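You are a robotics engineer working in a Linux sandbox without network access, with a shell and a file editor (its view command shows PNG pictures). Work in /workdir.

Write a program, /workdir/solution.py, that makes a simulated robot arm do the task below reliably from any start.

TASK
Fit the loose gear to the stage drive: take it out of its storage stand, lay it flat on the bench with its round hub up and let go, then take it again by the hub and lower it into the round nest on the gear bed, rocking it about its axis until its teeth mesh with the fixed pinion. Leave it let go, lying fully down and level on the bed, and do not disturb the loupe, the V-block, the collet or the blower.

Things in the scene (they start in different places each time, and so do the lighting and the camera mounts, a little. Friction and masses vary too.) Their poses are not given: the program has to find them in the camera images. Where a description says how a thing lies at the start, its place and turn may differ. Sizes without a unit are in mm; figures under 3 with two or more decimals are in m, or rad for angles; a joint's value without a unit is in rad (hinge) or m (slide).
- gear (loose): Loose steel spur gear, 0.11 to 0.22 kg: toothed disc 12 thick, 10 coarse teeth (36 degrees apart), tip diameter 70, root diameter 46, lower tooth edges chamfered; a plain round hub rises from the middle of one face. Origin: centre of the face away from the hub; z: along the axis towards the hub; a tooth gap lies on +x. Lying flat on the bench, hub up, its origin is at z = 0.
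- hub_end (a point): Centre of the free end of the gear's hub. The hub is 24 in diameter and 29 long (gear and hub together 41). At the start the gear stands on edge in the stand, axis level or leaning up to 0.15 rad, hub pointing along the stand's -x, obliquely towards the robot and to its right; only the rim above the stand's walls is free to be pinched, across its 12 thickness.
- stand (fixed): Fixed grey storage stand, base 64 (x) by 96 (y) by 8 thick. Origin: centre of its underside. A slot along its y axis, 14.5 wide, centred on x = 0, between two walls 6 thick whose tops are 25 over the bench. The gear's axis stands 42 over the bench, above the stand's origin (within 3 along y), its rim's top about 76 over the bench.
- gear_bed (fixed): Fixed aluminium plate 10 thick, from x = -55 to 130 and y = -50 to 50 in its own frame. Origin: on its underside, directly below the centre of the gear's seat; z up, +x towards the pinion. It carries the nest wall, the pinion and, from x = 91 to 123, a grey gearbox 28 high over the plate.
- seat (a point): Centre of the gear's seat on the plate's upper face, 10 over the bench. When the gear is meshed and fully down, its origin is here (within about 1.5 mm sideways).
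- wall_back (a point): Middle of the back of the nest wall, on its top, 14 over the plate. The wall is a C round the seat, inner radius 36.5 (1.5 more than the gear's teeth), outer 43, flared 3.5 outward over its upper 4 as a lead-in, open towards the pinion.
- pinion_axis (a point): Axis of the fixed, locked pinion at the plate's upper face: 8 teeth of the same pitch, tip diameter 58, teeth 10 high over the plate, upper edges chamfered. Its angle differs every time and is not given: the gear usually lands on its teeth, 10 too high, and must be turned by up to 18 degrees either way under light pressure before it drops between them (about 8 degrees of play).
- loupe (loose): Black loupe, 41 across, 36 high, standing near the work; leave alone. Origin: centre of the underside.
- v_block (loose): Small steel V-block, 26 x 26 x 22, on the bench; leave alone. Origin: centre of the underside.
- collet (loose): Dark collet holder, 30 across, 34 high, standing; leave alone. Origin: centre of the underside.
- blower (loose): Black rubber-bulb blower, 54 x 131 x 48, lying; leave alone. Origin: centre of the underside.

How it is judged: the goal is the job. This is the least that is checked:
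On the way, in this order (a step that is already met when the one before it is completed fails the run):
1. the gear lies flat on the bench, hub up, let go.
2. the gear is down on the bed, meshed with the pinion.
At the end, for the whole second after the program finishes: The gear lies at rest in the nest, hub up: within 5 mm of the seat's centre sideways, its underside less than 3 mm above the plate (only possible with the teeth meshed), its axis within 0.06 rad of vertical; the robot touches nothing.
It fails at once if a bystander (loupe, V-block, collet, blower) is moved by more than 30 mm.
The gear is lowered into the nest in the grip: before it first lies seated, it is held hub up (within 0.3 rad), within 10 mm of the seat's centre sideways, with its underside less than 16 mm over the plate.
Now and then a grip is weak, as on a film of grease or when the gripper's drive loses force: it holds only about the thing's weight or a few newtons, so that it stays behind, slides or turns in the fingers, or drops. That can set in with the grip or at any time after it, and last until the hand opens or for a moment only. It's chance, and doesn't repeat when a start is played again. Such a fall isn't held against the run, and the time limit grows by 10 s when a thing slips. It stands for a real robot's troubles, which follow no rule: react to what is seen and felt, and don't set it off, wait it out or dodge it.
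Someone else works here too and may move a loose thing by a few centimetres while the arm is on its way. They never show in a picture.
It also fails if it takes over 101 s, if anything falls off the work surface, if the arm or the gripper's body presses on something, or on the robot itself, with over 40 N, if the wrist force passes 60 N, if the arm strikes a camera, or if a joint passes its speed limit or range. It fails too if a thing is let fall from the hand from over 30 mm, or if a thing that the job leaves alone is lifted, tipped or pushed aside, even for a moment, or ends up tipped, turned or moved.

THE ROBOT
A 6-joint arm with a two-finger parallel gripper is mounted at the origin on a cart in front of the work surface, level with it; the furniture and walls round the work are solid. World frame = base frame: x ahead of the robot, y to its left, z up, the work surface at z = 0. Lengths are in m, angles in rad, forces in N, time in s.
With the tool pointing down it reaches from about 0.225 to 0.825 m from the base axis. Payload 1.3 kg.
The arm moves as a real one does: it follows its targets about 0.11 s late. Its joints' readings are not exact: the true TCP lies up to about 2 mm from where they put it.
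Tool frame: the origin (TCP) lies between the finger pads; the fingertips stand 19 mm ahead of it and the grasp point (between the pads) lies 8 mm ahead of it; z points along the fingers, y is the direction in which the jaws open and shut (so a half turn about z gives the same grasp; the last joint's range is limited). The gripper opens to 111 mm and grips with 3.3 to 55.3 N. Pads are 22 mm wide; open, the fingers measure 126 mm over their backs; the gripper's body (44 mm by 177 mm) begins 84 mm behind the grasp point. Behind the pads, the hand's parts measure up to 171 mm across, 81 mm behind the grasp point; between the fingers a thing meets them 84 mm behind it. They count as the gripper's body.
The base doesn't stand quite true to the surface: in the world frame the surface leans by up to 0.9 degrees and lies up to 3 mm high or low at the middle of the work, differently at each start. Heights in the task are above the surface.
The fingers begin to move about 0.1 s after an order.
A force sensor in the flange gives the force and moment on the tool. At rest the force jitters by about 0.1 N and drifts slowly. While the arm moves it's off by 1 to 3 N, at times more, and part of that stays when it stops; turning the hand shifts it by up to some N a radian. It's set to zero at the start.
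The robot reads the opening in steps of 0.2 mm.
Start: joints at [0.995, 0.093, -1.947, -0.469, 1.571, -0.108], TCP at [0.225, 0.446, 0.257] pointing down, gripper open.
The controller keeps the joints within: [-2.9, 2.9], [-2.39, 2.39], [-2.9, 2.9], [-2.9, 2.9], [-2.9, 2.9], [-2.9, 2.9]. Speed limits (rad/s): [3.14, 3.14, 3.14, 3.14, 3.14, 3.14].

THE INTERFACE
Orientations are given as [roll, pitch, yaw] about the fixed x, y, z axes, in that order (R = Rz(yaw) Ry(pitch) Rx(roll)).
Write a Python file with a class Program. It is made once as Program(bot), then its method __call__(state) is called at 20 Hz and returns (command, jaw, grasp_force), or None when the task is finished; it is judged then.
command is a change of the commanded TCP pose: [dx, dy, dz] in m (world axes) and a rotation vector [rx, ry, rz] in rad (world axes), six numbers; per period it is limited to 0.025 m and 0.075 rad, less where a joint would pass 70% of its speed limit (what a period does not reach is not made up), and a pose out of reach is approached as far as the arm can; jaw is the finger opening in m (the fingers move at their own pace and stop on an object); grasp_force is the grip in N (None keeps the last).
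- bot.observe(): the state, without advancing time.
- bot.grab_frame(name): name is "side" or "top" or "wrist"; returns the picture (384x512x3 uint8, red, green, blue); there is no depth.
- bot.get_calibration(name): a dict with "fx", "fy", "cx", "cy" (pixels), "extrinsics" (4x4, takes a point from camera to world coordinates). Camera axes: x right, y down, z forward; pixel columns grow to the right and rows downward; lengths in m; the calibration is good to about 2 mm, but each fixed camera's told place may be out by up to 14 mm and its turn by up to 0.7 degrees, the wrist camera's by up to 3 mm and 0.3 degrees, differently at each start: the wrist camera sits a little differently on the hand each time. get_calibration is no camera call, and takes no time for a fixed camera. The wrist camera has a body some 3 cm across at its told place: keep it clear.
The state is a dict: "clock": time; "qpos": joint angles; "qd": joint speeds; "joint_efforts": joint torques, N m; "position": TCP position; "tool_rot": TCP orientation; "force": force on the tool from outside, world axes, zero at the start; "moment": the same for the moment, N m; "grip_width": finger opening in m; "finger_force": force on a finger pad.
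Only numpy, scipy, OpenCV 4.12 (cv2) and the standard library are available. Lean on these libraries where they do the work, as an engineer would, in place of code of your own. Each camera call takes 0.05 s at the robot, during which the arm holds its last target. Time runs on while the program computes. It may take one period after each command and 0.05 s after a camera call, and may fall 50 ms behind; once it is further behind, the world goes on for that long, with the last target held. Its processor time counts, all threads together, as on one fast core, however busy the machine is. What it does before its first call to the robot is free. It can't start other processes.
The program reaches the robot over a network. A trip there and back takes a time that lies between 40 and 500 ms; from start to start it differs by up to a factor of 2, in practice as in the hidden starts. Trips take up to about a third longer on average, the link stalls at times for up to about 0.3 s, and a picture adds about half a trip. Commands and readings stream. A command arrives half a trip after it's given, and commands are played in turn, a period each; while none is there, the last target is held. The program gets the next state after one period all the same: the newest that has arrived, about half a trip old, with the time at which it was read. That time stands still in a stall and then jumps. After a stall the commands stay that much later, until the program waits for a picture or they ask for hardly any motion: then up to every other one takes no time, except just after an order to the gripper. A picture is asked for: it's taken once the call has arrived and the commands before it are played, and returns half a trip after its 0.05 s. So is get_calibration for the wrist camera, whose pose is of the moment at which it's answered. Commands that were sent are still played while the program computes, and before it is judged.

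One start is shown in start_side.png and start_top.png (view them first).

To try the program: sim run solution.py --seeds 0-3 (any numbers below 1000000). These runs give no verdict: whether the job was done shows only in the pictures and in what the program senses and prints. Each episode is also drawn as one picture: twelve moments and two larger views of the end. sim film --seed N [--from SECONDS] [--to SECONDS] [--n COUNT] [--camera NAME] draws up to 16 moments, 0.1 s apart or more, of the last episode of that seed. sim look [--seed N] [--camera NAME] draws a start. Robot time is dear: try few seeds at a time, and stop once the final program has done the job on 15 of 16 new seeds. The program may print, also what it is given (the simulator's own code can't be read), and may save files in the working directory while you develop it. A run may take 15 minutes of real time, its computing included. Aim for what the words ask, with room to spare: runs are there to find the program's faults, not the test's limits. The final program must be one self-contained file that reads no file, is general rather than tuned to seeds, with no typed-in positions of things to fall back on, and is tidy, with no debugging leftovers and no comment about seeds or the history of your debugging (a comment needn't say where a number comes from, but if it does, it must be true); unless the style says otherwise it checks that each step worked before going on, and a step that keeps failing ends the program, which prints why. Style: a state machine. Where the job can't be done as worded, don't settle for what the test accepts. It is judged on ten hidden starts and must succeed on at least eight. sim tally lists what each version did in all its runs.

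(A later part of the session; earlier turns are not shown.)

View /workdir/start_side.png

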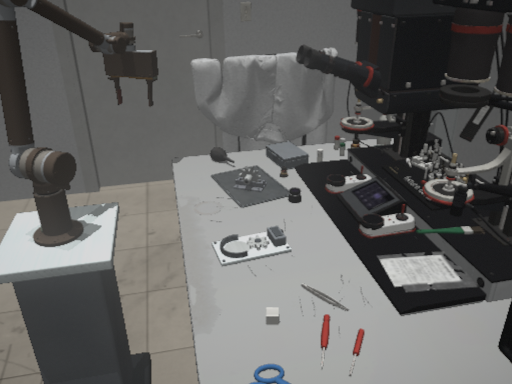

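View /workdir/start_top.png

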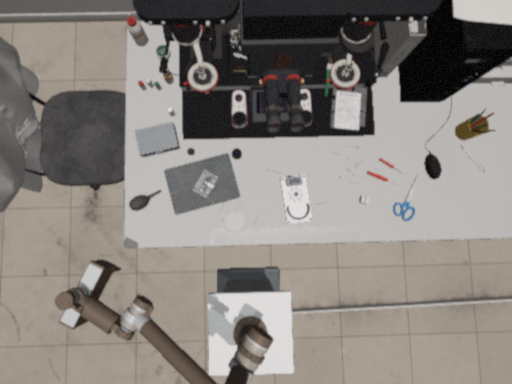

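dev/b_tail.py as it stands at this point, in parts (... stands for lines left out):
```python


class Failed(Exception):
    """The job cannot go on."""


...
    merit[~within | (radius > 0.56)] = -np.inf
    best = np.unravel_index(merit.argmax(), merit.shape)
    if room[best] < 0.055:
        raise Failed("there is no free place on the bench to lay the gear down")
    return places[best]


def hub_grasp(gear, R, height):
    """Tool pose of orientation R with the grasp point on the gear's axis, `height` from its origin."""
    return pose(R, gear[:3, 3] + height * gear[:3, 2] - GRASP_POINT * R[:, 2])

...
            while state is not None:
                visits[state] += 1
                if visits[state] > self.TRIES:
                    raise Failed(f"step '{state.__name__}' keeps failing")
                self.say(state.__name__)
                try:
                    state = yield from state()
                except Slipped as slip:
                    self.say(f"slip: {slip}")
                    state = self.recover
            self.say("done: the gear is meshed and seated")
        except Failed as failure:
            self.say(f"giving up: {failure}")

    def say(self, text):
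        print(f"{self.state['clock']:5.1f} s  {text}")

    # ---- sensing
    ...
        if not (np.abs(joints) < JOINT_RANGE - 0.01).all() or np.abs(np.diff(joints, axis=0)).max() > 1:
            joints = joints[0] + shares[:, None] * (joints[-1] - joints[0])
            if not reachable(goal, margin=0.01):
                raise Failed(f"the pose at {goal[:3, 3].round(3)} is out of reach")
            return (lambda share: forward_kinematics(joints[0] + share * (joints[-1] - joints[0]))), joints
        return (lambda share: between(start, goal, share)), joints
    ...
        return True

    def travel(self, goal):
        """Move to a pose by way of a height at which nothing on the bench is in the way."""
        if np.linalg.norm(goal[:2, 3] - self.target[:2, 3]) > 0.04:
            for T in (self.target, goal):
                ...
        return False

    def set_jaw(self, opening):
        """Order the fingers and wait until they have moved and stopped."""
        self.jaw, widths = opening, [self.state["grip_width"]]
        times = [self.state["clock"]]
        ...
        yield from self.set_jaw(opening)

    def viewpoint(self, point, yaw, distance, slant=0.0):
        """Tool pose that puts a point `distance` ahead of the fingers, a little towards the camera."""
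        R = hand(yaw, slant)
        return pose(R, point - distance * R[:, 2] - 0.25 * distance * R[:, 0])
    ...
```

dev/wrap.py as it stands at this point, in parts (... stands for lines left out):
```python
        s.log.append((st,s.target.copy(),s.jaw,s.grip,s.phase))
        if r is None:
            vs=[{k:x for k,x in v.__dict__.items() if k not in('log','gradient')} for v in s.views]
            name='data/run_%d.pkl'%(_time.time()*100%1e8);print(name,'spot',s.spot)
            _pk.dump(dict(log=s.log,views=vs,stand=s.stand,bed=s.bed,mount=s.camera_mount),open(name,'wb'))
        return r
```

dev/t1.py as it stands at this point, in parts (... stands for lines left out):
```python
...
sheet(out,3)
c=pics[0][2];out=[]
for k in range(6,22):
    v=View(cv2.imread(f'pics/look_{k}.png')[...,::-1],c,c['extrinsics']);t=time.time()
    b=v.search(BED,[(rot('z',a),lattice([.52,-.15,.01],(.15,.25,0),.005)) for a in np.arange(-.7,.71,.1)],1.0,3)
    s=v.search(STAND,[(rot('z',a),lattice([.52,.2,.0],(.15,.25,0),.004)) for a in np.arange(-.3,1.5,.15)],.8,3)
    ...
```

```bash
cd /workdir; python3 - <<'E'
s=open('dev/a_head.py').read()
i=s.index('# --------------------------------------------------------------------------------------- vision')
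s=s[:i]+'''# --------------------------------------------------------------------------------------- vision

Fit = namedtuple("Fit", "T score")


class View:
    """One picture with the camera's pose, and its edges."""

    BINS = 12

    def __init__(self, image, calibration, T):
        self.image, self.T, self.eye = image, T, T[:3, 3]
        self.focal = np.array([calibration["fx"], calibration["fy"]])
        self.centre = np.array([calibration["cx"], calibration["cy"]])
        self.usable = np.zeros(image.shape[:2], np.uint8)
        self.usable[2:-2, 2:-2] = 1
        self.maps = {}
        # On a log scale an edge is as strong in shadow as in the light. Steel and bench can be equally
        # bright and differ only in tint, so each pixel takes the clearer of the two gradients.
        log = np.log(image.astype(np.float32) + 15)
        bright, tint = self.slope(log.mean(2), 0.7, 0.008), self.slope(log[..., 2] - log[..., 0], 1.2, 0.005)
        self.gradient = np.where((cv2.magnitude(*tint) > cv2.magnitude(*bright)), tint, bright).transpose(1, 2, 0).copy()

    @staticmethod
    def slope(channel, blur, faint):
        """Gradient, in units of the faintest edge that stands out from the noise."""
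        smooth = cv2.GaussianBlur(channel, (0, 0), blur)
        gradient = np.array([cv2.Sobel(smooth, -1, dx, 1 - dx, scale=1 / 8) for dx in (1, 0)])
        return gradient / max(faint, 3 * float(np.median(cv2.magnitude(*gradient)[::4, ::4])))

    def project(self, points):
        local = (points - self.eye) @ self.T[:3, :3]
        return local[..., :2] / np.maximum(local[..., 2:], 0.01) * self.focal + self.centre

    def sample(self, layer, points):
        return cv2.remap(layer, np.atleast_2d(self.project(points)).astype(np.float32).reshape(
            -1, points.shape[-2], 2), None, cv2.INTER_LINEAR)

    def normals(self, points, directions):
        along = self.project(points + MM * directions) - self.project(points)
        return along[:, ::-1] * (-1, 1) / (np.linalg.norm(along, axis=1, keepdims=True) + 1e-9)

    def cover(self, corners):
        """Leave out of account what lies behind a convex body."""
        hull = cv2.convexHull(self.project(corners).round().astype(np.int32))
        cv2.fillConvexPoly(self.usable, hull, 0)

    def edge_maps(self, blur):
        """For each edge direction, how near each pixel is to such an edge, less the local clutter."""
        if blur not in self.maps:
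            gx, gy = np.moveaxis(self.gradient, -1, 0)
            edges = cv2.Canny((50 * gx).astype(np.int16), (50 * gy).astype(np.int16), 50, 80, L2gradient=True)
            rows, columns = np.nonzero(edges * self.usable)
            angle = np.arctan2(gy[rows, columns], gx[rows, columns])
            maps = self.maps[blur] = np.empty((self.BINS, *edges.shape), np.float32)
            for k in range(self.BINS):
                alike = np.abs(wrap(angle - k * np.pi / self.BINS, np.pi)) < 0.33
                empty = np.ones_like(edges)
                empty[rows[alike], columns[alike]] = 0
                distance = np.minimum(cv2.distanceTransform(empty, cv2.DIST_L2, 3), 5 * blur)
                near = cv2.exp(-0.5 * (distance / blur) ** 2)
                maps[k] = (near - 0.7 * cv2.blur(near, (31, 31))) * self.usable
        return self.maps[blur]

    def search(self, shape, candidates, blur, keep):
        """The best poses among the candidates, which are pairs (orientation, array of places)."""
        maps = self.edge_maps(blur)
        height, width = self.usable.shape
        found = []
        for R, places in candidates:
            middle = places.mean(0)
            points, directions = shape.seen_from(pose(R, middle), self.eye)
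            some = np.linspace(0, len(points) - 1, min(len(points), 130)).astype(int)
            points, normals = points[some], self.normals(points[some], directions[some])
            bins = np.round(np.arctan2(normals[:, 1], normals[:, 0]) / np.pi * self.BINS).astype(np.int32) % self.BINS
            a = ((places - self.eye) @ self.T[:3, :3]).T.astype(np.float32)[:, :, None]
            b = ((points - middle) @ self.T[:3, :3]).T.astype(np.float32)[:, None, :]
            depth = np.maximum(a[2] + b[2], 0.01)
            u, v = (np.clip((a[k] + b[k]) / depth * float(self.focal[k]) + float(self.centre[k] + 0.5), 0, size - 1)
                    .astype(np.int32) for k, size in ((0, width), (1, height)))
            scores = maps.take((bins * height + v) * width + u).mean(1)
            found.append(Fit(pose(R, places[scores.argmax()]), scores.max()))
        return ranked(found)[:keep]

    def match(self, shape, T, reach):
        """Pair the shape's visible edge points with the likeliest edges within about `reach` pixels.

        Returns the offsets in pixels, their change with the pose, their weights and the count of points due.
        """
        points, directions = shape.seen_from(T, self.eye)
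        pixels, normals = self.project(points), self.normals(points, directions)
        u, v = np.clip(pixels.round().astype(int), 0, np.array(self.usable.shape[::-1]) - 1).T
        seen = self.usable[v, u] > 0
        due = max(seen.sum(), 0.7 * len(points))
        if not seen.any():
            return np.zeros(0), np.zeros((0, 6)), np.zeros(0), due
        points, pixels, normals = points[seen], pixels[seen], normals[seen]
        offsets = np.arange(-np.ceil(4 * reach) - 1, np.ceil(4 * reach) + 2) / 2
        probes = (pixels[:, None] + offsets[:, None] * normals[:, None]).astype(np.float32)
        gradient = cv2.remap(self.gradient, probes, None, cv2.INTER_LINEAR)
        across = np.abs((gradient * normals[:, None]).sum(-1))
        aligned = across > 0.9 * np.linalg.norm(gradient, axis=-1)
        left, here, right = across[:, :-2], across[:, 1:-1], across[:, 2:]
        strength = ((here > left) & (here >= right) & aligned[:, 1:-1]) * here ** 2 / (here ** 2 + 1.5)
        best = np.arange(len(pixels)), (strength * np.exp(-0.5 * (offsets[1:-1] / reach) ** 2)).argmax(1)
        bend = np.minimum(left[best] - 2 * here[best] + right[best], -1e-9)
        offset = offsets[1:-1][best[1]] + np.clip(0.25 * (left[best] - right[best]) / bend, -0.25, 0.25)
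        pull = np.stack([((self.project(points + 1e-4 * e) - pixels) * normals).sum(1) / 1e-4 for e in np.eye(3)], 1)
        return offset, np.hstack([pull, np.cross(points - T[:3, 3], pull)]), strength[best], due


def ranked(fits):
    return sorted(fits, key=lambda fit: -fit.score)


def refine(views, shape, start, spread):
    """Robust least-squares fit of a shape's edges to those in the pictures.

    `spread` is how far the pose may be off: three shifts and three turns, in world axes.
    The score is about the share of the shape's edges that are found.
    """
    T, stiffness = start, np.diag(1 / np.square(spread))
    for reach in (4, 3, 2.5, 2, 1.5, 1.5, 1, 1):
        offset, J, weight, due = zip(*(view.match(shape, T, reach) for view in views))
        offset, J, weight = map(np.concatenate, (offset, J, weight))
        away = np.r_[T[:3, 3] - start[:3, 3], rotvec(T[:3, :3] @ start[:3, :3].T)]
        step = np.zeros(6)
        for _ in range(3):
            w = 0.3 * weight / (1 + ((offset - J @ step) / (0.6 * reach)) ** 2) ** 2
            step = np.linalg.solve(J.T @ (w[:, None] * J) + stiffness, J.T @ (w * offset) - stiffness @ away)
        T = pose(turn(step[3:]) @ T[:3, :3], T[:3, 3] + step[:3])
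    score = (weight * np.exp(-0.5 * (offset - J @ step) ** 2)).sum() / sum(due)
    return Fit(T, score * np.mean([shape.likeness(view, T) for view in views]))


def find(view, shape, candidates, spread, blur=2.5, keep=4):
    """The best of the candidates, refined."""
    return ranked(refine([view], shape, rough.T, spread) for rough in view.search(shape, candidates, blur, keep))[0]

'''
s=s.replace('''    def seen_from(self, T, eye):''','''    def likeness(self, view, T):
        """Factor on the score of a fit, for what can be checked besides the edges."""
        return 1.0

    def seen_from(self, T, eye):''')
s=s.replace('''        self.edges = np.vstack([self.rim(12), self.rim(1.5), *ridges, arc(0, 0, 41, 12, step=2),
                                arc(0, 0, 41, 5, step=2), arc(0, 0, 12, 12)])
''','''        rings = [arc(0, 0, z, 12, step=2) for z in (14, 38.5, 41)]
        self.edges = np.vstack([self.rim(12), self.rim(1.5), *ridges, *rings, arc(0, 0, 41, 5.3, step=1.5)])
''')
s=s.replace('''        return np.vstack([self.edges, *flanks])
''','''        return np.vstack([self.edges, *flanks])

    def likeness(self, view, T):
        """If the hub's end faces the camera, its bore must show dark."""
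        sight = view.eye - apply(T, 41 * MM * UP)
        if sight @ T[:3, 2] < 0.35 * np.linalg.norm(sight):
            return 0.9
        bore, face = (np.median(view.sample(view.image, apply(T, arc(0, 0, 41, r)[:, :3] * MM))) for r in (2.5, 8.5))
        return 1.0 if bore < 0.7 * face else 0.5
''')
s=s.replace('''def reachable(*poses, margin=0.06):
    return all((np.abs(inverse_kinematics(T)) < JOINT_RANGE - margin).all() for T in poses)
''','''def reachable(T, margin=0.08):
    """Whether the joints allow a pose with the low end of the forearm clear of the bench."""
    q = inverse_kinematics(T)
    forearm_end = SHOULDER + UPPER_ARM * np.cos(q[1]) + FOREARM * np.cos(q[1] - q[2])
    return bool((np.abs(q) < JOINT_RANGE - margin).all() and forearm_end > 0.065)
''')
s=s.replace('''        q6 = np.arctan2(-np.array([np.sin(pitch), 0, np.cos(pitch)]) @ R[:, 1],
                        np.array([np.sin(pitch), 0, np.cos(pitch)]) @ R[:, 0])
        r, z = wrist[0] - WRIST * np.sin(pitch), wrist[2] - WRIST * np.cos(pitch) - SHOULDER
''','''        link = np.array([np.sin(pitch), 0, np.cos(pitch)])
        q6 = np.arctan2(-link @ R[:, 1], link @ R[:, 0])
        r, _, z = wrist - WRIST * link - SHOULDER * UP
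''')
s=s.replace('FINGERTIP = 19 * MM\n','')
open('dev/a_head.py','w').write(s)
E
cat > dev/b_tail.py <<'E'

# ------------------------------------------------------------------------------ finding the things

WORK_CENTRE, WORK_REACH = np.array([0.53, 0.0, 0.0]), (0.16, 0.42, 0.0)  # the bench within the arm's reach
STAND_YAWS = np.arange(-0.4, 1.7, 0.08)  # the stored hub points towards the robot and to its right
FIXTURE_SPREAD = (0.01, 0.01, 4 * MM, 0.012, 0.012, 0.1)
FIXTURE_FOUND, GEAR_FOUND = 0.35, 0.25  # least scores


def phases(R, count=6):
    """Orientations of the gear that differ only in how the teeth lie."""
    return [R @ rot("z", a) for a in np.arange(count) * GEAR.pitch / count]


def in_frame(T, points):
    """World points in a fixture's own frame, in mm."""
    return apply(np.linalg.inv(T), points) / MM


def elsewhere(places, poses, distance):
    for T in poses:
        places = places[np.linalg.norm(places[:, :2] - T[:2, 3], axis=1) > distance]
    return places


def spot_bed(top, not_at=()):
    places = elsewhere(lattice(WORK_CENTRE + 10 * MM * UP, WORK_REACH, 5 * MM), not_at, 0.05)
    return top.search(BED, [(rot("z", a), places) for a in np.arange(-1.6, 1.61, 0.1)], 1.0, 1)[0].T


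def spot_stand(top, bed, not_at=()):
    places = elsewhere(lattice(WORK_CENTRE, WORK_REACH, 4 * MM), not_at, 0.06)
    places = places[~in_box(in_frame(bed, places), -80, 155, -75, 75, -99, 99)]
    return top.search(STAND, [(rot("z", a), places) for a in STAND_YAWS[::2]], 0.8, 1)[0].T


def find_stored_gear(view, stand):
    stored = stand @ pose(STAND.STORED[:3, :3], STAND.STORED[:3, 3] * MM)
    candidates = []
    for tilt in (-0.12, 0.0, 0.12):
        R = stored[:3, :3] @ rot("y", tilt)
        origin = stored[:3, 3] + 25 * MM * (R[:, 0] - stored[:3, 0])  # it leans about a line low in the slot
        places = origin + lattice(0, (MM, 3 * MM, 0), MM) @ stand[:3, :3].T
        candidates += [(turned, places) for turned in phases(R)]
    return find(view, GEAR, candidates, (2 * MM, 2 * MM, MM, 0.04, 0.04, 0.03), blur=1.5)


def find_gear_near(view, guess, reach):
    """The gear, lying about as guessed, up to `reach` to the side."""
    places = lattice(guess[:3, 3], (reach, reach, 0), 2 * MM)
    return find(view, GEAR, [(R, places) for R in phases(guess[:3, :3])], (5 * MM, 5 * MM, 4 * MM, 0.04, 0.04, 0.04))


def lowest_point(R):
    """Height of the gear's lowest point over its origin."""
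    up, aside = R[2, 2], np.hypot(R[0, 2], R[1, 2])
    return min(-35 * aside + min(0, 12 * up), 41 * up - 12 * aside) * MM


def find_fallen_gear(view, near, reach):
    """Likely poses of the gear, lying in any way at all on or a little above the bench near a point."""
    places = lattice(near + 6 * MM * UP, (reach, reach, 0), 3.5 * MM)
    places = places[np.linalg.norm(places[:, :2] - near[:2], axis=1) < reach]
    candidates = []
    for tilt in [*np.linspace(0, 2.42, 12), np.pi]:
        for yaw in np.linspace(0, 2 * np.pi, max(1, round(26 * np.sin(tilt))), endpoint=False):
            R = rot("z", yaw) @ rot("y", tilt)
            candidates += [(turned, places - lowest_point(R) * UP) for turned in phases(R, 3)]
    spread = (0.01,) * 3 + (0.2,) * 3
    return ranked(refine([view], GEAR, rough.T, spread) for rough in view.search(GEAR, candidates, 3.0, 30))


def cross_check(first, second, guesses):
    """The gear's pose that fits two pictures best, from guesses that fit the first."""
    fits = []
    for guess in guesses:
        sight = guess.T[:3, 3] - first.eye
        line = guess.T[:3, 3] + np.linspace(-0.1, 0.1, 31)[:, None] * sight
        rough = second.search(GEAR, [(R, line) for R in phases(guess.T[:3, :3], 1)], 3.0, 1)[0]
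        fits.append(refine([first, second], GEAR, rough.T, (0.01,) * 3 + (0.2,) * 3))
    return ranked(fits)[0]


def find_held_gear(view, tool, in_hand):
    """The gear between the fingers: where it was taken, unless it has clearly slid or swung."""
    expected, axes = tool @ in_hand, tool[:3, :3]
    spread = (4 * MM,) * 3 + (0.05,) * 3
    places = expected[:3, 3] + lattice(0, (4 * MM,) * 3, 2 * MM) @ axes.T
    kept = find(view, GEAR, [(expected[:3, :3], places)], spread)
    grasp_point, candidates = apply(tool, GRASP_POINT * UP), []
    for swing in np.arange(-1.2, 1.21, 0.15):
        swung = turn(swing * axes[:, 1])
        places = grasp_point + swung @ (expected[:3, 3] - grasp_point) + lattice(0, (0.02, 2 * MM, 0.02), 2 * MM) @ axes.T
        candidates += [(R, places) for R in phases(swung @ expected[:3, :3], 4)]
    moved = find(view, GEAR, candidates, (4 * MM,) * 3 + (0.1,) * 3, keep=6)
    return moved if moved.score > 1.15 * kept.score else kept


def find_mesh_yaw(view, bed):
    """The heading at which the gear's teeth fit between the pinion's."""
    axis = apply(bed, [(BED.PINION_X * MM, 0, 0)])
    candidates = [(bed[:3, :3] @ rot("z", a), axis) for a in np.arange(12) * PINION.pitch / 12]
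    pinion = find(view, PINION, candidates, (MM, MM, 0.3 * MM, 1e-3, 1e-3, 0.1), blur=1.5, keep=2)
    # The pinion's tooth nearest the seat is this far off the line of centres; a gap must face it.
    off_line = wrap(heading(pinion.T) - heading(bed) - PINION.pitch / 2, PINION.pitch)
    return heading(bed) - off_line * GEAR.pitch / PINION.pitch


class BenchMap:
    """How far each place is from anything that is not bare bench in the top picture."""

    STEP = 4 * MM

    def __init__(self, top, stand, bed):
        reach = (WORK_REACH[0] + 0.1, WORK_REACH[1], 0)
        self.places = lattice(WORK_CENTRE, reach, self.STEP).reshape(2 * round(reach[0] / self.STEP) + 1, -1, 3)
        self.in_reach = np.abs(self.places[..., 0] - WORK_CENTRE[0]) < WORK_REACH[0]
        colours = top.sample(top.image, self.places).astype(float)
        taken = np.abs(colours / np.median(colours[self.in_reach], axis=0) - 1).max(-1) > 0.16
        taken |= in_box(in_frame(stand, self.places), -40, 40, -55, 55, -99, 99)
        taken |= in_box(in_frame(bed, self.places), -60, 135, -55, 55, -99, 99)
        self.room = ndimage.distance_transform_edt(~taken) * self.STEP

    def room_at(self, point):
        index = np.round((point[:2] - self.places[0, 0, :2]) / self.STEP).astype(int)
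        return self.room[tuple(np.clip(index, 0, np.array(self.room.shape) - 1))]

    def free_spot(self, near):
        merit = np.minimum(self.room, 0.095) - 0.06 * np.linalg.norm(self.places - near, axis=-1)
        merit[~self.in_reach | (np.linalg.norm(self.places, axis=-1) > 0.56)] = -np.inf
        best = np.unravel_index(merit.argmax(), merit.shape)
        if self.room[best] < 0.05:
            raise Failed("there is no free place on the bench to lay the gear down")
        return np.r_[self.places[best][:2], near[2]]


# ---------------------------------------------------------------------------------------- grasps

OPEN = 0.11
FIRM, LIGHT = 50.0, 8.0  # grip forces
MAX_SLANT = 1.0  # of the hand at the bench: any flatter and its camera comes too low

Grasp = namedtuple("Grasp", "T width opening upright")


class Failed(Exception):
    """The job cannot go on."""


class Slipped(Exception):
    """The gear is no longer held."""


def backed_off(T, distance):
    return shifted(T, -distance * T[:3, 2])


def grasp_at(gear, R, height):
    """Tool pose of orientation R with the grasp point on the gear's axis, `height` from its origin."""
    return pose(R, gear[:3, 3] + height * gear[:3, 2] - GRASP_POINT * R[:, 2])


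def hub_grasp(gear, R):
    """Grasp of the hub, as deep as leaves the corners of the fingertips 6 mm clear of the disc."""
    off_axis = np.arccos(np.clip(-R[:, 2] @ gear[:3, 2], -1, 1))
    height = (12 + 6 + 11 * (np.cos(off_axis) + np.sin(off_axis))) * MM
    return Grasp(grasp_at(gear, R, height), 24 * MM, 0.052, off_axis < 0.02)


def grasps(gear, yaw):
    """Grasps for the gear as it lies, best first. `yaw` is the hand's wished-for yaw over an upright gear."""
    tilt, axis = lean(gear), gear[:3, 2]
    if tilt < 0.5:
        tip = gear[:3, :3] @ levelled(gear)[:3, :3].T
        for teeth in (0, 1, -1, 2, -2, 3, -3):
            yield hub_grasp(gear, tip @ hand(yaw + teeth * GEAR.pitch))
    for slant in np.arange(min(0.8, tilt), -0.01, -0.05):
        for flip in (rot("z", 0), rot("z", np.pi)):
            if tilt < 1.85:
                if tilt - slant < 1.25:
                    yield hub_grasp(gear, hand(np.arctan2(-axis[1], -axis[0]), slant) @ flip)
                continue
            # Hub down: only the rim is free. Pinch it across a level pair of opposite teeth.
            teeth = [gear[:3, :3] @ R[:, 0] for R in GEAR.teeth]
            facing = np.arctan2(-axis[1], -axis[0]) if tilt < 2.9 else np.arctan2(gear[1, 3], gear[0, 3])
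            across = max(teeth, key=lambda tooth: tooth @ hand(facing)[:, 1])
            R = hand(np.arctan2(across[0], -across[1]), slant) @ flip
            yield Grasp(grasp_at(gear, R, 6 * MM), 69 * MM, 0.095, False)


def choose_grasp(gear, yaw):
    for grasp in grasps(gear, yaw):
        if reachable(grasp.T) and reachable(backed_off(grasp.T, 0.045)):
            return grasp
    raise Failed("the gear lies where the hand cannot take it")


def viewpoint(point, yaw, distance, slant=0.0):
    """Tool pose that puts a point `distance` ahead of the fingers, a little towards the camera."""
    R = hand(yaw, slant)
    return pose(R, point - distance * R[:, 2] - 0.25 * distance * R[:, 0])


# ----------------------------------------------------------------------------------- the program


class Robot:
    """Motions and sensing. The methods that take time are generators of commands."""

    TRAVEL_HEIGHT = 0.11

    def __init__(self, bot):
        self.bot, self.state = bot, None
        self.target = forward_kinematics(START_JOINTS)
        self.jaw, self.grip = OPEN, LIGHT
        self.held_width = None  # the opening to expect while the gear is held
        self.wrist_calibration = self.camera_mount = None

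    def tool(self):
        return pose(rot("xyz", self.state["tool_rot"]), self.state["position"])

    def step_to(self, T):
        command = np.r_[T[:3, 3] - self.target[:3, 3], rotvec(T[:3, :3] @ self.target[:3, :3].T)]
        self.target = T
        yield command
        if self.held_width and self.state["grip_width"] < 0.6 * self.held_width:
            raise Slipped("the fingers have closed")

    def wait(self, seconds):
        for _ in range(round(seconds / PERIOD)):
            yield from self.step_to(self.target)

    def settle(self):
        """Wait until the arm has arrived and is still."""
        for _ in range(round(1.8 / PERIOD)):
            yield from self.wait(PERIOD)
            distance, angle = separation(self.tool(), self.target)
            if distance < 1.5 * MM and angle < 0.015 and np.abs(self.state["qd"]).max() < 0.015:
                return

    def resting_force(self):
        readings = []
        for _ in range(4):
            yield from self.wait(PERIOD)
            readings.append(self.state["force"])
        return np.mean(readings, axis=0)

    def path_to(self, goal):
        """Poses on the way to a goal, by share of the way: straight if the joints allow, else in joint space."""
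        start = self.target
        joints = np.array([inverse_kinematics(between(start, goal, share)) for share in np.linspace(0, 1, 21)])
        if not (np.abs(joints[-1]) < JOINT_RANGE).all():
            raise Failed(f"the pose at {goal[:3, 3].round(3)} is out of reach")
        if (np.abs(joints) < JOINT_RANGE).all() and np.abs(np.diff(joints, axis=0)).max() < 1:
            return lambda share: between(start, goal, share)
        return lambda share: forward_kinematics(joints[0] + share * (joints[-1] - joints[0]))

    def move(self, goal, speed=0.3):
        """Move smoothly to a pose, slowly enough for the controller to follow every command in full."""
        path, pieces = self.path_to(goal), 12
        poses = [path(share) for share in np.linspace(0, 1, pieces + 1)]
        distance, angle = pieces * np.max([separation(*pair) for pair in zip(poses, poses[1:])], axis=0)
        joint_turn = pieces * np.abs(np.diff([inverse_kinematics(T) for T in poses], axis=0)).max()
        seconds = 1.5 * max(distance / speed, angle / 1.3, joint_turn / JOINT_SPEED, 0.9 * np.sqrt(distance), 0.15)
        count = int(np.ceil(seconds / PERIOD))
        for share in np.arange(1, count + 1) / count:
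            yield from self.step_to(path(share * share * (3 - 2 * share)))

    def travel(self, goal):
        """Move to a pose by way of a height at which nothing on the bench is in the way."""
        distance, angle = separation(goal, self.target)
        if np.linalg.norm(goal[:2, 3] - self.target[:2, 3]) > 0.06 or angle > 0.7:
            if self.target[2, 3] < self.TRAVEL_HEIGHT - 0.015:
                yield from self.move(shifted(self.target, (self.TRAVEL_HEIGHT - self.target[2, 3]) * UP))
            if goal[2, 3] < self.TRAVEL_HEIGHT - 0.035:
                yield from self.move(shifted(goal, (self.TRAVEL_HEIGHT - goal[2, 3]) * UP))
        yield from self.move(goal)

    def creep(self, offset, lead, force):
        """Shift by an offset, or until something pushes back with `force`; return whether it did.

        The target never runs more than `lead` ahead of the readings, which bounds the force whatever the delay.
        """
        yield from self.settle()
        rest, start = (yield from self.resting_force()), self.target
        length = np.linalg.norm(offset)
        way, asked = offset / length, 0.0
        for _ in range(round(8 / PERIOD)):
            gone = (self.state["position"] - start[:3, 3]) @ way
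            if (rest - self.state["force"]) @ way > force:
                break
            if gone > length - MM:
                return False
            asked = min(length, asked + 2.5 * lead * PERIOD, gone + lead)
            yield from self.step_to(shifted(start, asked * way))
        yield from self.step_to(shifted(start, gone * way))
        return True

    def set_jaw(self, opening):
        """Order the fingers and wait until they have moved and stopped."""
        self.jaw, history = opening, [self.state]
        for _ in range(round(2.0 / PERIOD)):
            yield from self.wait(PERIOD)
            width = self.state["grip_width"]
            earlier = [state["grip_width"] for state in history if state["clock"] < self.state["clock"] - 0.12]
            stopped = earlier and abs(width - earlier[-1]) < 0.3 * MM and abs(width - earlier[0]) > 2 * MM
            if stopped or abs(width - opening) < 2 * MM:
                return
            history.append(self.state)

    def close_on(self, width):
        """Close lightly, give way to any sideways push, then grip firmly. Return whether `width` is held."""
        rest, across = (yield from self.resting_force()), self.target[:3, 1]
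        yield from self.set_jaw(0.0)
        for _ in range(round(1.0 / PERIOD)):
            push = (self.state["force"] - rest) @ across
            if abs(push) < 3.0:
                break
            yield from self.step_to(shifted(self.target, np.sign(push) * 0.15 * MM * across))
        self.grip = FIRM
        yield from self.wait(0.6)
        if abs(self.state["grip_width"] - width) < 0.17 * width:
            self.held_width = width
        return self.held_width is not None

    def let_go(self, opening):
        self.held_width, self.grip = None, LIGHT
        yield from self.set_jaw(opening)

    def look(self):
        """A wrist picture, taken once the arm is still, and the tool's pose at that moment."""
        yield from self.settle()
        image = self.bot.grab_frame("wrist")
        self.state = self.bot.observe()
        tool = self.tool()
        if self.camera_mount is None:
            self.wrist_calibration = self.bot.get_calibration("wrist")
            self.state = self.bot.observe()
            self.camera_mount = np.linalg.inv(self.tool()) @ self.wrist_calibration["extrinsics"]
        view = View(image, self.wrist_calibration, tool @ self.camera_mount)
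        half = self.state["grip_width"] / 2 / MM
        for side in (-1, 1):
            finger = [(x * width, side * (half + y), z) for width, back, z in ((12, 9, 21), (18, 20, -50))
                      for x in (-1, 1) for y in (-1, back)]
            view.cover(apply(tool, np.array(finger) * MM))
        return view, tool


class Program(Robot):
    """survey > inspect_stand > take > lay_flat > inspect_bed > locate > take > carry > mesh > verify.

    Whenever the gear is not where it should be, `recover` finds it again and leads back to `take`.
    """

    TRIES = 5
    LAST_RETRY = 85.0  # s

    def __init__(self, bot):
        super().__init__(bot)
        self.top = self.bench = self.spot = None
        self.stand = self.bed = self.mesh_yaw = None
        self.not_stand, self.not_bed = [], []  # places that the wrist camera has ruled out
        self.gear = None  # its last known pose
        self.grasp = self.in_hand = None  # the grasp in use, and the gear's pose in the tool frame
        self.set_down = self.laid_flat = self.lowered = False
        self.commands = self.run()

    def __call__(self, state):
        self.state = state
        command = next(self.commands, None)
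        return None if command is None else (command, self.jaw, self.grip)

    def run(self):
        state, visits = self.survey, Counter()
        try:
            while state is not None:
                visits[state] += 1
                if visits[state] > self.TRIES + (state == self.take):
                    raise Failed(f"step '{state.__name__}' keeps failing")
                self.say(state.__name__)
                try:
                    state = yield from state()
                except Slipped as slip:
                    self.say(f"slip: {slip}")
                    self.gear, self.held_width = self.tool() @ self.in_hand, None
                    state = self.recover
            self.say("done: the gear is meshed and seated")
        except Failed as failure:
            self.say(f"giving up: {failure}")

    def say(self, text):
        print(f"{self.state['clock']:5.1f} s  {text}")

    # ---- helpers

    def tool_for(self, gear):
        return gear @ np.linalg.inv(self.in_hand)

    def fitting_yaw(self):
        """Yaw of the hand over the nest: jaws in line with the pinion, whose push then cannot swing the gear."""
        yaws = heading(self.bed) + np.array([-1, 1]) * np.pi / 2
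        return min(yaws, key=lambda yaw: abs(inverse_kinematics(pose(hand(yaw), self.bed[:3, 3]))[5]))

    def plan_grasp(self):
        if not self.laid_flat:
            return choose_grasp(self.gear, np.arctan2(self.gear[1, 3], self.gear[0, 3]))
        return choose_grasp(self.gear, self.fitting_yaw() + wrap(heading(self.gear) - self.mesh_yaw, GEAR.pitch))

    def laying_pose(self):
        """Tool pose that sets the held gear on the free spot, as flat as the hand's slant allows."""
        R = self.tool_for(levelled(self.target @ self.in_hand))[:3, :3]
        excess = np.arccos(-R[2, 2]) - MAX_SLANT
        if excess > 0:
            hinge = np.cross(R[:, 2], -UP)
            R = turn(excess * hinge / np.linalg.norm(hinge)) @ R
        gear, now = R @ self.in_hand[:3, :3], inverse_kinematics(self.target)
        options = [self.tool_for(pose(rot("z", spin) @ gear, self.spot - lowest_point(gear) * UP))
                   for spin in np.arange(24) * np.pi / 12]
        options = [T for T in options if reachable(T, 0.2) and reachable(shifted(T, 0.06 * UP), 0.2)]
        if not options:
            raise Failed("the hand cannot lay the gear down")
        return min(options, key=lambda T: np.linalg.norm(inverse_kinematics(T) - now)
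                   - 15 * min(self.bench.room_at((T @ self.camera_mount)[:3, 3]), 0.04))

    def seated_pose(self):
        """Pose of the gear in mesh, with the hand as near its fitting yaw as the teeth allow."""
        yaw = heading(pose(hand(self.fitting_yaw())) @ self.in_hand)
        yaw += wrap(self.mesh_yaw - yaw, GEAR.pitch)
        return self.bed @ pose(rot("z", yaw - heading(self.bed)))

    def is_seated(self):
        offset = in_frame(self.bed, self.gear[:3, 3])
        return np.hypot(*offset[:2]) < 4.5 and offset[2] < 3.5 and lean(np.linalg.inv(self.bed) @ self.gear) < 0.07

    def check_grip(self):
        """Measure how the gear lies between the fingers. Return the picture and whether the gear has moved."""
        view, tool = yield from self.look()
        fit = find_held_gear(view, tool, self.in_hand)
        if fit.score < 0.7 * GEAR_FOUND:
            self.say("the gear is hard to see in the hand; going by where it was taken")
            return view, False
        before, self.in_hand = self.in_hand, np.linalg.inv(tool) @ fit.T
        distance = np.linalg.norm(before[:3, 3] - self.in_hand[:3, 3])
        moved = distance > 9 * MM or lean(np.linalg.inv(before) @ self.in_hand) > 0.2
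        if moved:
            self.say("slip: the gear has moved in the fingers")
        return view, moved

    def release(self):
        """Let the gear go and lift the hand clear of it."""
        self.gear = self.target @ self.in_hand
        yield from self.let_go(self.grasp.opening)
        yield from self.move(shifted(self.target, 0.055 * UP))
        self.jaw = OPEN

    # ---- the states

    def survey(self):
        """Find the bed and the stand roughly, in the top picture."""
        calibration = self.bot.get_calibration("top")
        self.top = View(self.bot.grab_frame("top"), calibration, np.array(calibration["extrinsics"]))
        self.bed = spot_bed(self.top)
        self.stand = spot_stand(self.top, self.bed)
        yield from self.wait(PERIOD)
        return self.inspect_stand

    def inspect_stand(self):
        """Measure the stand and the gear in it, and choose where to lay the gear."""
        yield from self.travel(viewpoint(self.stand[:3, 3], heading(self.stand), 0.14, 0.2))
        view, _ = yield from self.look()
        places = lattice(self.stand[:3, 3], (0.066, 0.066, 0), 3 * MM)
        stand = find(view, STAND, [(rot("z", a), places) for a in STAND_YAWS], FIXTURE_SPREAD)
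        if stand.score < FIXTURE_FOUND:
            self.say("the stand is not here")
            self.not_stand.append(self.stand)
            self.stand = spot_stand(self.top, self.bed, self.not_stand)
            return self.inspect_stand
        self.stand = stand.T
        self.bench = BenchMap(self.top, self.stand, self.bed)
        self.spot = self.bench.free_spot(self.stand[:3, 3])
        self.gear, score = find_stored_gear(view, self.stand)
        return self.take if score > GEAR_FOUND else self.recover

    def take(self):
        """Look once more from close by, grasp the gear and lift it."""
        for _ in range(3):
            yield from self.travel(backed_off(self.plan_grasp().T, 0.045))
            view, _ = yield from self.look()
            fit = find_gear_near(view, self.gear, 0.05 if lean(self.gear) < 0.1 else 8 * MM)
            if fit.score < GEAR_FOUND:
                self.say("the gear is not where it was")
                return self.recover
            shift, self.gear = np.linalg.norm(fit.T[:3, 3] - self.gear[:3, 3]), fit.T
            if shift < 0.012:
                break
            self.say("the gear has been moved")
        self.grasp = self.plan_grasp()
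        self.in_hand = np.linalg.inv(self.grasp.T) @ self.gear
        self.jaw = self.grasp.opening
        yield from self.move(backed_off(self.grasp.T, 0.028))
        if (yield from self.creep(0.028 * self.grasp.T[:3, 2], lead=9 * MM, force=6.0)):
            self.say("the fingers met something on the way in")
            yield from self.move(backed_off(self.grasp.T, 0.045))
            return self.recover
        if not (yield from self.close_on(self.grasp.width)):
            self.say("the fingers did not close on the gear as planned")
            return self.recover
        self.set_down = False
        rise = 0.045 if lean(self.gear) > 1 else max(0.03, self.spot[2] + 0.052 - self.gear[2, 3])
        yield from self.move(shifted(self.target, rise * UP), 0.1)
        return self.carry if self.laid_flat and self.grasp.upright else self.lay_flat

    def lay_flat(self):
        """Turn the gear hub up, set it on the bench and let go."""
        yield from self.move(shifted(self.laying_pose(), 0.055 * UP))
        for _ in range(2):
            yield from self.move(shifted(self.laying_pose(), 0.03 * UP))
            _, moved = yield from self.check_grip()
            if not moved:
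                break
        yield from self.move(shifted(self.laying_pose(), 0.011 * UP))
        if (yield from self.creep(-0.024 * UP, lead=5 * MM, force=3.0)):
            yield from self.wait(0.4)
        else:
            self.say("felt no bench under the gear")
        yield from self.release()
        self.set_down = True
        self.gear = pose(levelled(self.gear)[:3, :3], self.spot)
        return self.inspect_bed if self.mesh_yaw is None else self.locate

    def inspect_bed(self):
        """Measure the bed and the pinion's turn, with the hand turned as it will be over the nest."""
        yield from self.travel(viewpoint(apply(self.bed, (0.025, 0, 0)), self.fitting_yaw(), 0.1))
        view, _ = yield from self.look()
        places = lattice(self.bed[:3, 3], (0.045, 0.045, 0), 2.5 * MM)
        candidates = [(rot("z", heading(self.bed) + a), places) for a in np.arange(-0.2, 0.21, 0.04)]
        bed = find(view, BED, candidates, FIXTURE_SPREAD)
        if bed.score < FIXTURE_FOUND:
            self.say("the bed is not here")
            self.not_bed.append(self.bed)
            self.bed = spot_bed(self.top, self.not_bed)
            return self.inspect_bed
        self.bed, self.mesh_yaw = bed.T, find_mesh_yaw(view, bed.T)
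        return self.locate

    def locate(self):
        """Check that the gear lies flat on the bench, and find out just where."""
        yield from self.travel(viewpoint(self.gear[:3, 3], self.fitting_yaw(), 0.1))
        view, _ = yield from self.look()
        fit = find_gear_near(view, self.gear, 0.07)
        if fit.score < GEAR_FOUND or lean(fit.T) > 0.1:
            self.say("the gear does not lie flat where it was put")
            return self.recover
        self.gear, self.laid_flat = fit.T, True
        self.spot[2] = self.gear[2, 3]
        return self.take

    def carry(self):
        """Bring the gear over the nest and measure it against the bed in one picture."""
        yield from self.move(self.tool_for(shifted(self.seated_pose(), 0.042 * UP)), 0.25)
        yield from self.move(self.tool_for(shifted(self.seated_pose(), 0.026 * UP)))
        view, moved = yield from self.check_grip()
        bed = refine([view], BED, self.bed, (2 * MM, 2 * MM, 2 * MM, 0.004, 0.004, 0.01))
        if bed.score > FIXTURE_FOUND:
            self.bed = bed.T
        if moved and lean(self.target @ self.in_hand) > 0.25:
            yield from self.move(shifted(self.target, 0.03 * UP))
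            return self.lay_flat
        return self.mesh

    def mesh(self):
        """Lower the gear under light pressure, rocking it until it has dropped between the pinion's teeth."""
        seated, height, angle = self.seated_pose(), 0.018, 0.0
        yield from self.move(self.tool_for(shifted(seated, height * UP)))
        yield from self.settle()
        rest = yield from self.resting_force()
        swings = [0.035, -0.035, 0.15, -0.15, 0.37, -0.37, 0.0]
        lowest, lowest_since, pressing, engaged = height, self.state["clock"], False, False
        while swings:
            gear = np.linalg.inv(seated) @ self.tool() @ self.in_hand
            push, now = self.state["force"][2] - rest[2], self.state["clock"]
            if gear[2, 3] < lowest - 0.4 * MM:
                lowest, lowest_since = gear[2, 3], now
            self.lowered |= lowest < 0.013
            if push > 1.5 and lowest < 4.5 * MM and now - lowest_since > 0.7 or lowest < -6 * MM:
                break
            if pressing and push < 1.0 and not engaged:
                angle = heading(gear)  # it has begun to drop: go back to where it did
            pressing = push > (1.0 if pressing else 2.0)
            if not engaged and lowest < 5.5 * MM:
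                engaged, angle = True, heading(gear)
                swings = list(angle + np.array([0.03, -0.03] * 6))
            if pressing or len(swings) > 5 and not engaged:
                angle += np.clip(swings[0] - angle, -0.15 * PERIOD, 0.15 * PERIOD)
                if abs(angle - swings[0]) < 1e-6:
                    swings.pop(0)
            if now - lowest_since > 20:
                break
            height = max(height - 8 * MM * PERIOD, gear[2, 3] - (1.6 if pressing else 3.5) * MM)
            yield from self.step_to(self.tool_for(shifted(seated @ pose(rot("z", angle)), height * UP)))
        if lowest > 4.5 * MM:
            self.say("the gear has not dropped into mesh")
        yield from self.move(shifted(self.target, (lowest - height) * UP))
        yield from self.release()
        return self.verify

    def verify(self):
        """Check in a picture that the gear lies fully down in the nest."""
        view, _ = yield from self.look()
        bed = refine([view], BED, self.bed, (2 * MM, 2 * MM, 2 * MM, 0.004, 0.004, 0.01))
        if bed.score > FIXTURE_FOUND:
            self.bed = bed.T
        self.gear, score = find_gear_near(view, self.gear, 0.01)
        if score > GEAR_FOUND and self.is_seated():
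            return None
        self.say("the gear is not seen to be seated")
        if self.state["clock"] > self.LAST_RETRY:
            raise Failed("there is no time for another try")
        return self.recover

    def recover(self):
        """Open the hand and find the gear again, however it lies, in two pictures."""
        near = np.r_[self.gear[:2, 3], self.spot[2]]
        yield from self.let_go(self.grasp.opening if self.grasp else OPEN)
        if self.target[2, 3] < self.TRAVEL_HEIGHT:
            yield from self.move(shifted(self.target, (self.TRAVEL_HEIGHT - self.target[2, 3]) * UP))
        self.jaw, yaw = OPEN, np.arctan2(near[1], near[0])
        for distance, reach in ((0.14, 0.07), (0.2, 0.14)):
            yield from self.travel(viewpoint(near, yaw, distance, 0.2))
            first, _ = yield from self.look()
            guesses = find_fallen_gear(first, near, reach)[:8]
            yield from self.travel(viewpoint(guesses[0].T[:3, 3], yaw, 0.12, 0.65))
            second, _ = yield from self.look()
            fit = cross_check(first, second, guesses)
            if fit.score > GEAR_FOUND:
                break
        else:
            raise Failed("the gear is nowhere to be seen")
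        self.gear = fit.T
        if self.lowered and self.is_seated():
            return None
        self.laid_flat |= self.set_down and lean(self.gear) < 0.1 and self.gear[2, 3] < self.spot[2] + 7 * MM
        return self.take
E
python3 - <<'E'
s=open('/workdir/dev/a_head.py').read()
s=s.replace('''def lattice(''','''def separation(A, B):
    """Distance and angle between two poses."""
    return np.linalg.norm(A[:3, 3] - B[:3, 3]), np.linalg.norm(rotvec(A[:3, :3].T @ B[:3, :3]))


def lattice(''')
open('/workdir/dev/a_head.py','w').write(s)
E
cat > dev/wrap.py <<'E'

import pickle as _pk, os as _os, time as _time
np.set_printoptions(precision=4,suppress=True,linewidth=170)
_Base=Program
def _note(tag,view,shape,f,t):
    print('      %s %s %.2f p=%s z=%s yaw=%.3f cpu=%.2f'%(tag,type(shape).__name__,f.score,(f.T[:3,3]*1000).round(1),f.T[:3,2].round(3),heading(f.T),_time.process_time()-t))
    view.__dict__.setdefault('fits',[]).append((type(shape).__name__,f.T,f.score))
_find,_cc,_ff=find,cross_check,find_fallen_gear
def find(view,shape,*a,**k):
    t=_time.process_time();f=_find(view,shape,*a,**k);_note('fit',view,shape,f,t);return f
def cross_check(a,b,g):
    t=_time.process_time();f=_cc(a,b,g);_note('cross',b,GEAR,f,t);return f
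def find_fallen_gear(v,near,reach):
    t=_time.process_time();f=_ff(v,near,reach);v.near=near;v.reach=reach;_note('fallen',v,GEAR,f[0],t);return f
class Program(_Base):
    def __init__(s,bot):
        super().__init__(bot);s.log=[];s.views=[];s.phase='';s.t0=0
    def say(s,t):
        super().say(t)
        if ' ' not in t: s.phase=t;s.t0=s.state['clock']
    def look(s,*a,**k):
        v,tool=yield from super().look(*a,**k);v.tool=tool;v.phase=s.phase;v.clock=s.state['clock'];v.width=s.state['grip_width'];v.in_hand=s.in_hand;v.guess=s.gear;v.bed=s.bed;s.views.append(v);return v,tool
    def check_grip(s,*a,**k):
        a0=s.in_hand.copy();r=yield from super().check_grip(*a,**k)
        print('      in hand',(s.in_hand[:3,3]*1000).round(1),'moved',((s.in_hand-a0)[:3,3]*1000).round(1),rotvec(s.in_hand[:3,:3]@a0[:3,:3].T).round(3));return r
    def is_seated(s):
        print('      seated?',in_frame(s.bed,s.gear[:3,3]).round(1),'lean %.3f'%lean(np.linalg.inv(s.bed)@s.gear));return super().is_seated()
    def release(s):
        if s.phase=='mesh': print('      release at',in_frame(s.bed,(s.tool()@s.in_hand)[:3,3]).round(1),'turn %.3f'%wrap(heading(s.tool()@s.in_hand)-s.mesh_yaw,GEAR.pitch))
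        else: print('      release z-spot %.1f'%(1000*((s.tool()@s.in_hand)[2,3]-s.spot[2])),'slant %.2f'%np.arccos(-s.target[2,2]),'cam',(s.target@s.camera_mount)[:3,3])
        yield from super().release()
    def tamper(s,r): return r
    def __call__(s,st):
        try: r=super().__call__(st)
        except Exception:
            import traceback;print(traceback.format_exc());r=None
        s.log.append((st,s.target.copy(),s.jaw,s.grip,s.phase))
        if r is None:
            vs=[{k:x for k,x in v.__dict__.items() if k not in('maps','gradient')} for v in s.views]
            name='data/run_%d.pkl'%(_time.time()*100%1e8);print(name,'spot',s.spot)
            _pk.dump(dict(log=s.log,views=vs,stand=s.stand,bed=s.bed,mount=s.camera_mount,top=(s.top.image,s.top.T,s.top.focal,s.top.centre)),open(name,'wb'))
            return None
        return s.tamper(r)
E
sh dev/build.sh
cat > dev/t2.py <<'E'
import sys;sys.path[:0]=['dev','.']
from show import *
import time
d=pick('21358978');V=d['views'];o=[]
for i,v in enumerate(V):
    for n,T,sc in v.fits:
        f=refine([v],SH[n],T,(.005,)*3+(.04,)*3);print(i,n,'%.2f %.2f'%(sc,f.score),(f.T-T)[:3,3]*1000)
for i in (0,4,8):
    v=V[i];T=v.fits[-1][1];t=time.time();g=find_fallen_gear(v,np.r_[T[:2,3]+.02,0],.07);print(time.time()-t)
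    for f in g[:6]: print('  %.2f'%f.score,(f.T-T)[:3,3]*1000,lean(np.linalg.inv(T)@f.T))
for i in (0,2,4,6):
    v=V[i];o.append(cv2.cvtColor((np.clip(np.linalg.norm(v.gradient,axis=-1)/3,0,1)*255).astype('u1'),8))
sheet([cv2.resize(x,None,fx=1.6,fy=1.6) for x in o],2)
c=pickle.load(open(glob.glob('data/p1_*')[0],'rb'))[1][0][2]
for k in range(6,22):
    v=View(cv2.imread(f'pics/look_{k}.png')[...,::-1].copy(),c,c['extrinsics']);t=time.time()
    b=spot_bed(v);s=spot_stand(v,b);m=BenchMap(v,s,b);p=m.free_spot(s[:3,3]);print(k,b[:2,3],s[:2,3],heading(s),p,m.room_at(p),time.time()-t)
E
python3 dev/t2.py
```

View /workdir/data/m.png

```text
0 Stand 0.54 0.55 [-0.0135  0.1278  0.6044]
0 Gear 0.52 0.47 [ 0.1909  0.1998 -0.6967]
1 Stand 0.48 0.41 [-0.0199  0.2243 -0.379 ]
1 Gear 0.41 0.34 [-0.7561 -0.6619  0.9821]
2 Gear 0.40 0.37 [0.6217 0.1997 0.0652]
3 Bed 0.72 0.73 [ 0.0618 -0.0662  0.1746]
3 Pinion 0.62 0.66 [ 0.1168  0.028  -0.0877]
4 Gear 0.49 0.56 [-0.0246 -0.8806  2.3285]
5 Gear 0.46 0.56 [ 0.049   0.1732 -0.8499]
6 Gear 0.35 0.37 [-0.0453  0.3184 -0.9841]
7 Gear 0.35 0.38 [ 0.0258  0.0469 -0.0888]
8 Gear 0.56 0.59 [ 0.1184 -0.2238 -0.1211]
1.6352298259735107
  0.42 [ 1.2551 -0.4706  0.3054] 0.02218115883721265
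  0.41 [ 2.4548 -0.3116  6.9058] 0.033901076801205625
  0.40 [-1.8105 -0.4637  2.0474] 0.2505518763991966
  0.37 [-0.7842 -0.4774  3.6552] 0.2437916497020848
  0.37 [ 1.4862 -2.0585 -2.6748] 0.0641950860446905
  0.37 [-39.1889 -12.0738  -6.6546] 1.4614014701357556
1.6246898174285889
  0.58 [ 0.3293  0.4655 -2.7097] 0.02280395976951002
  0.57 [-0.4865 -0.5516  1.3116] 0.030530864448016903
  0.57 [ 0.4673  0.5244 -4.7114] 0.025843633701659378
  0.57 [-0.003   0.3258  2.4284] 0.06886947902990272
  0.47 [  3.2226  13.3466 -13.7048] 0.251566127547273
  0.44 [-1.9443  1.3951  5.1858] 0.1325914301458765
1.8645386695861816
  0.58 [ 0.1329 -0.031  -0.9088] 0.006066501216175716
  0.47 [ 0.0228 -1.9174  1.3658] 0.08649016309226995
  0.44 [ 4.5484 14.1454  2.9814] 0.40615244870106576
  0.43 [ 0.3585  0.6153 -3.5362] 0.013063727872828836
  0.42 [-0.8807  3.1481  0.9768] 0.11247679291280813
  0.39 [ 3.1813 14.2639  3.4465] 0.40475250372038646
6 [ 0.49 -0.2 ] [0.61 0.26] 1.0400000000000005 [0.43  0.012 0.   ] 0.09507891459203771 0.7303354740142822
7 [ 0.575 -0.075] [0.566 0.104] 0.24000000000000007 [0.45 0.04 0.  ] 0.08809086218218096 0.6829495429992676
8 [ 0.515 -0.105] [0.514 0.252] 0.24000000000000007 [0.446 0.036 0.   ] 0.09121403400793103 0.6610379219055176
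9 [ 0.555 -0.165] [0.61 0.2 ] 0.7200000000000002 [0.45  0.012 0.   ] 0.09507891459203771 0.6795446872711182
10 [ 0.515 -0.19 ] [0.606 0.18 ] 0.4000000000000001 [ 0.558 -0.04   0.   ] 0.096 0.7550132274627686
11 [ 0.455 -0.185] [0.574 0.184] 0.8800000000000002 [0.442 0.008 0.   ] 0.09507891459203771 0.7739992141723633
12 [ 0.42 -0.29] [0.53  0.224] 0.8800000000000002 [0.454 0.024 0.   ] 0.09507891459203771 0.7986938953399658
13 [ 0.485 -0.145] [0.594 0.168] 1.3600000000000003 [0.45  0.052 0.   ] 0.09507891459203771 0.7166168689727783
14 [ 0.555 -0.26 ] [0.494 0.248] 0.4000000000000001 [0.434 0.028 0.   ] 0.09507891459203771 0.7562334537506104
15 [ 0.48  -0.235] [0.522 0.22 ] 0.24000000000000007 [0.446 0.    0.   ] 0.09507891459203771 0.8391530513763428
16 [ 0.515 -0.14 ] [0.57  0.176] 0.24000000000000007 [0.438 0.064 0.   ] 0.09507891459203771 0.8364975452423096
17 [ 0.415 -0.27 ] [0.55  0.244] 0.4000000000000001 [0.418 0.02  0.   ] 0.09507891459203771 0.8330228328704834
18 [ 0.5   -0.145] [0.606 0.22 ] 0.5600000000000002 [0.442 0.028 0.   ] 0.09507891459203771 0.8123538494110107
19 [ 0.555 -0.215] [0.602 0.228] 0.7200000000000002 [0.454 0.024 0.   ] 0.09507891459203771 0.7840700149536133
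20 [ 0.46  -0.165] [0.582 0.104] 0.24000000000000007 [0.418 0.04  0.   ] 0.09507891459203771 0.7676310539245605
21 [ 0.565 -0.2  ] [0.626 0.132] 0.7200000000000002 [0.438 0.024 0.   ] 0.09507891459203771 0.8095886707305908
```

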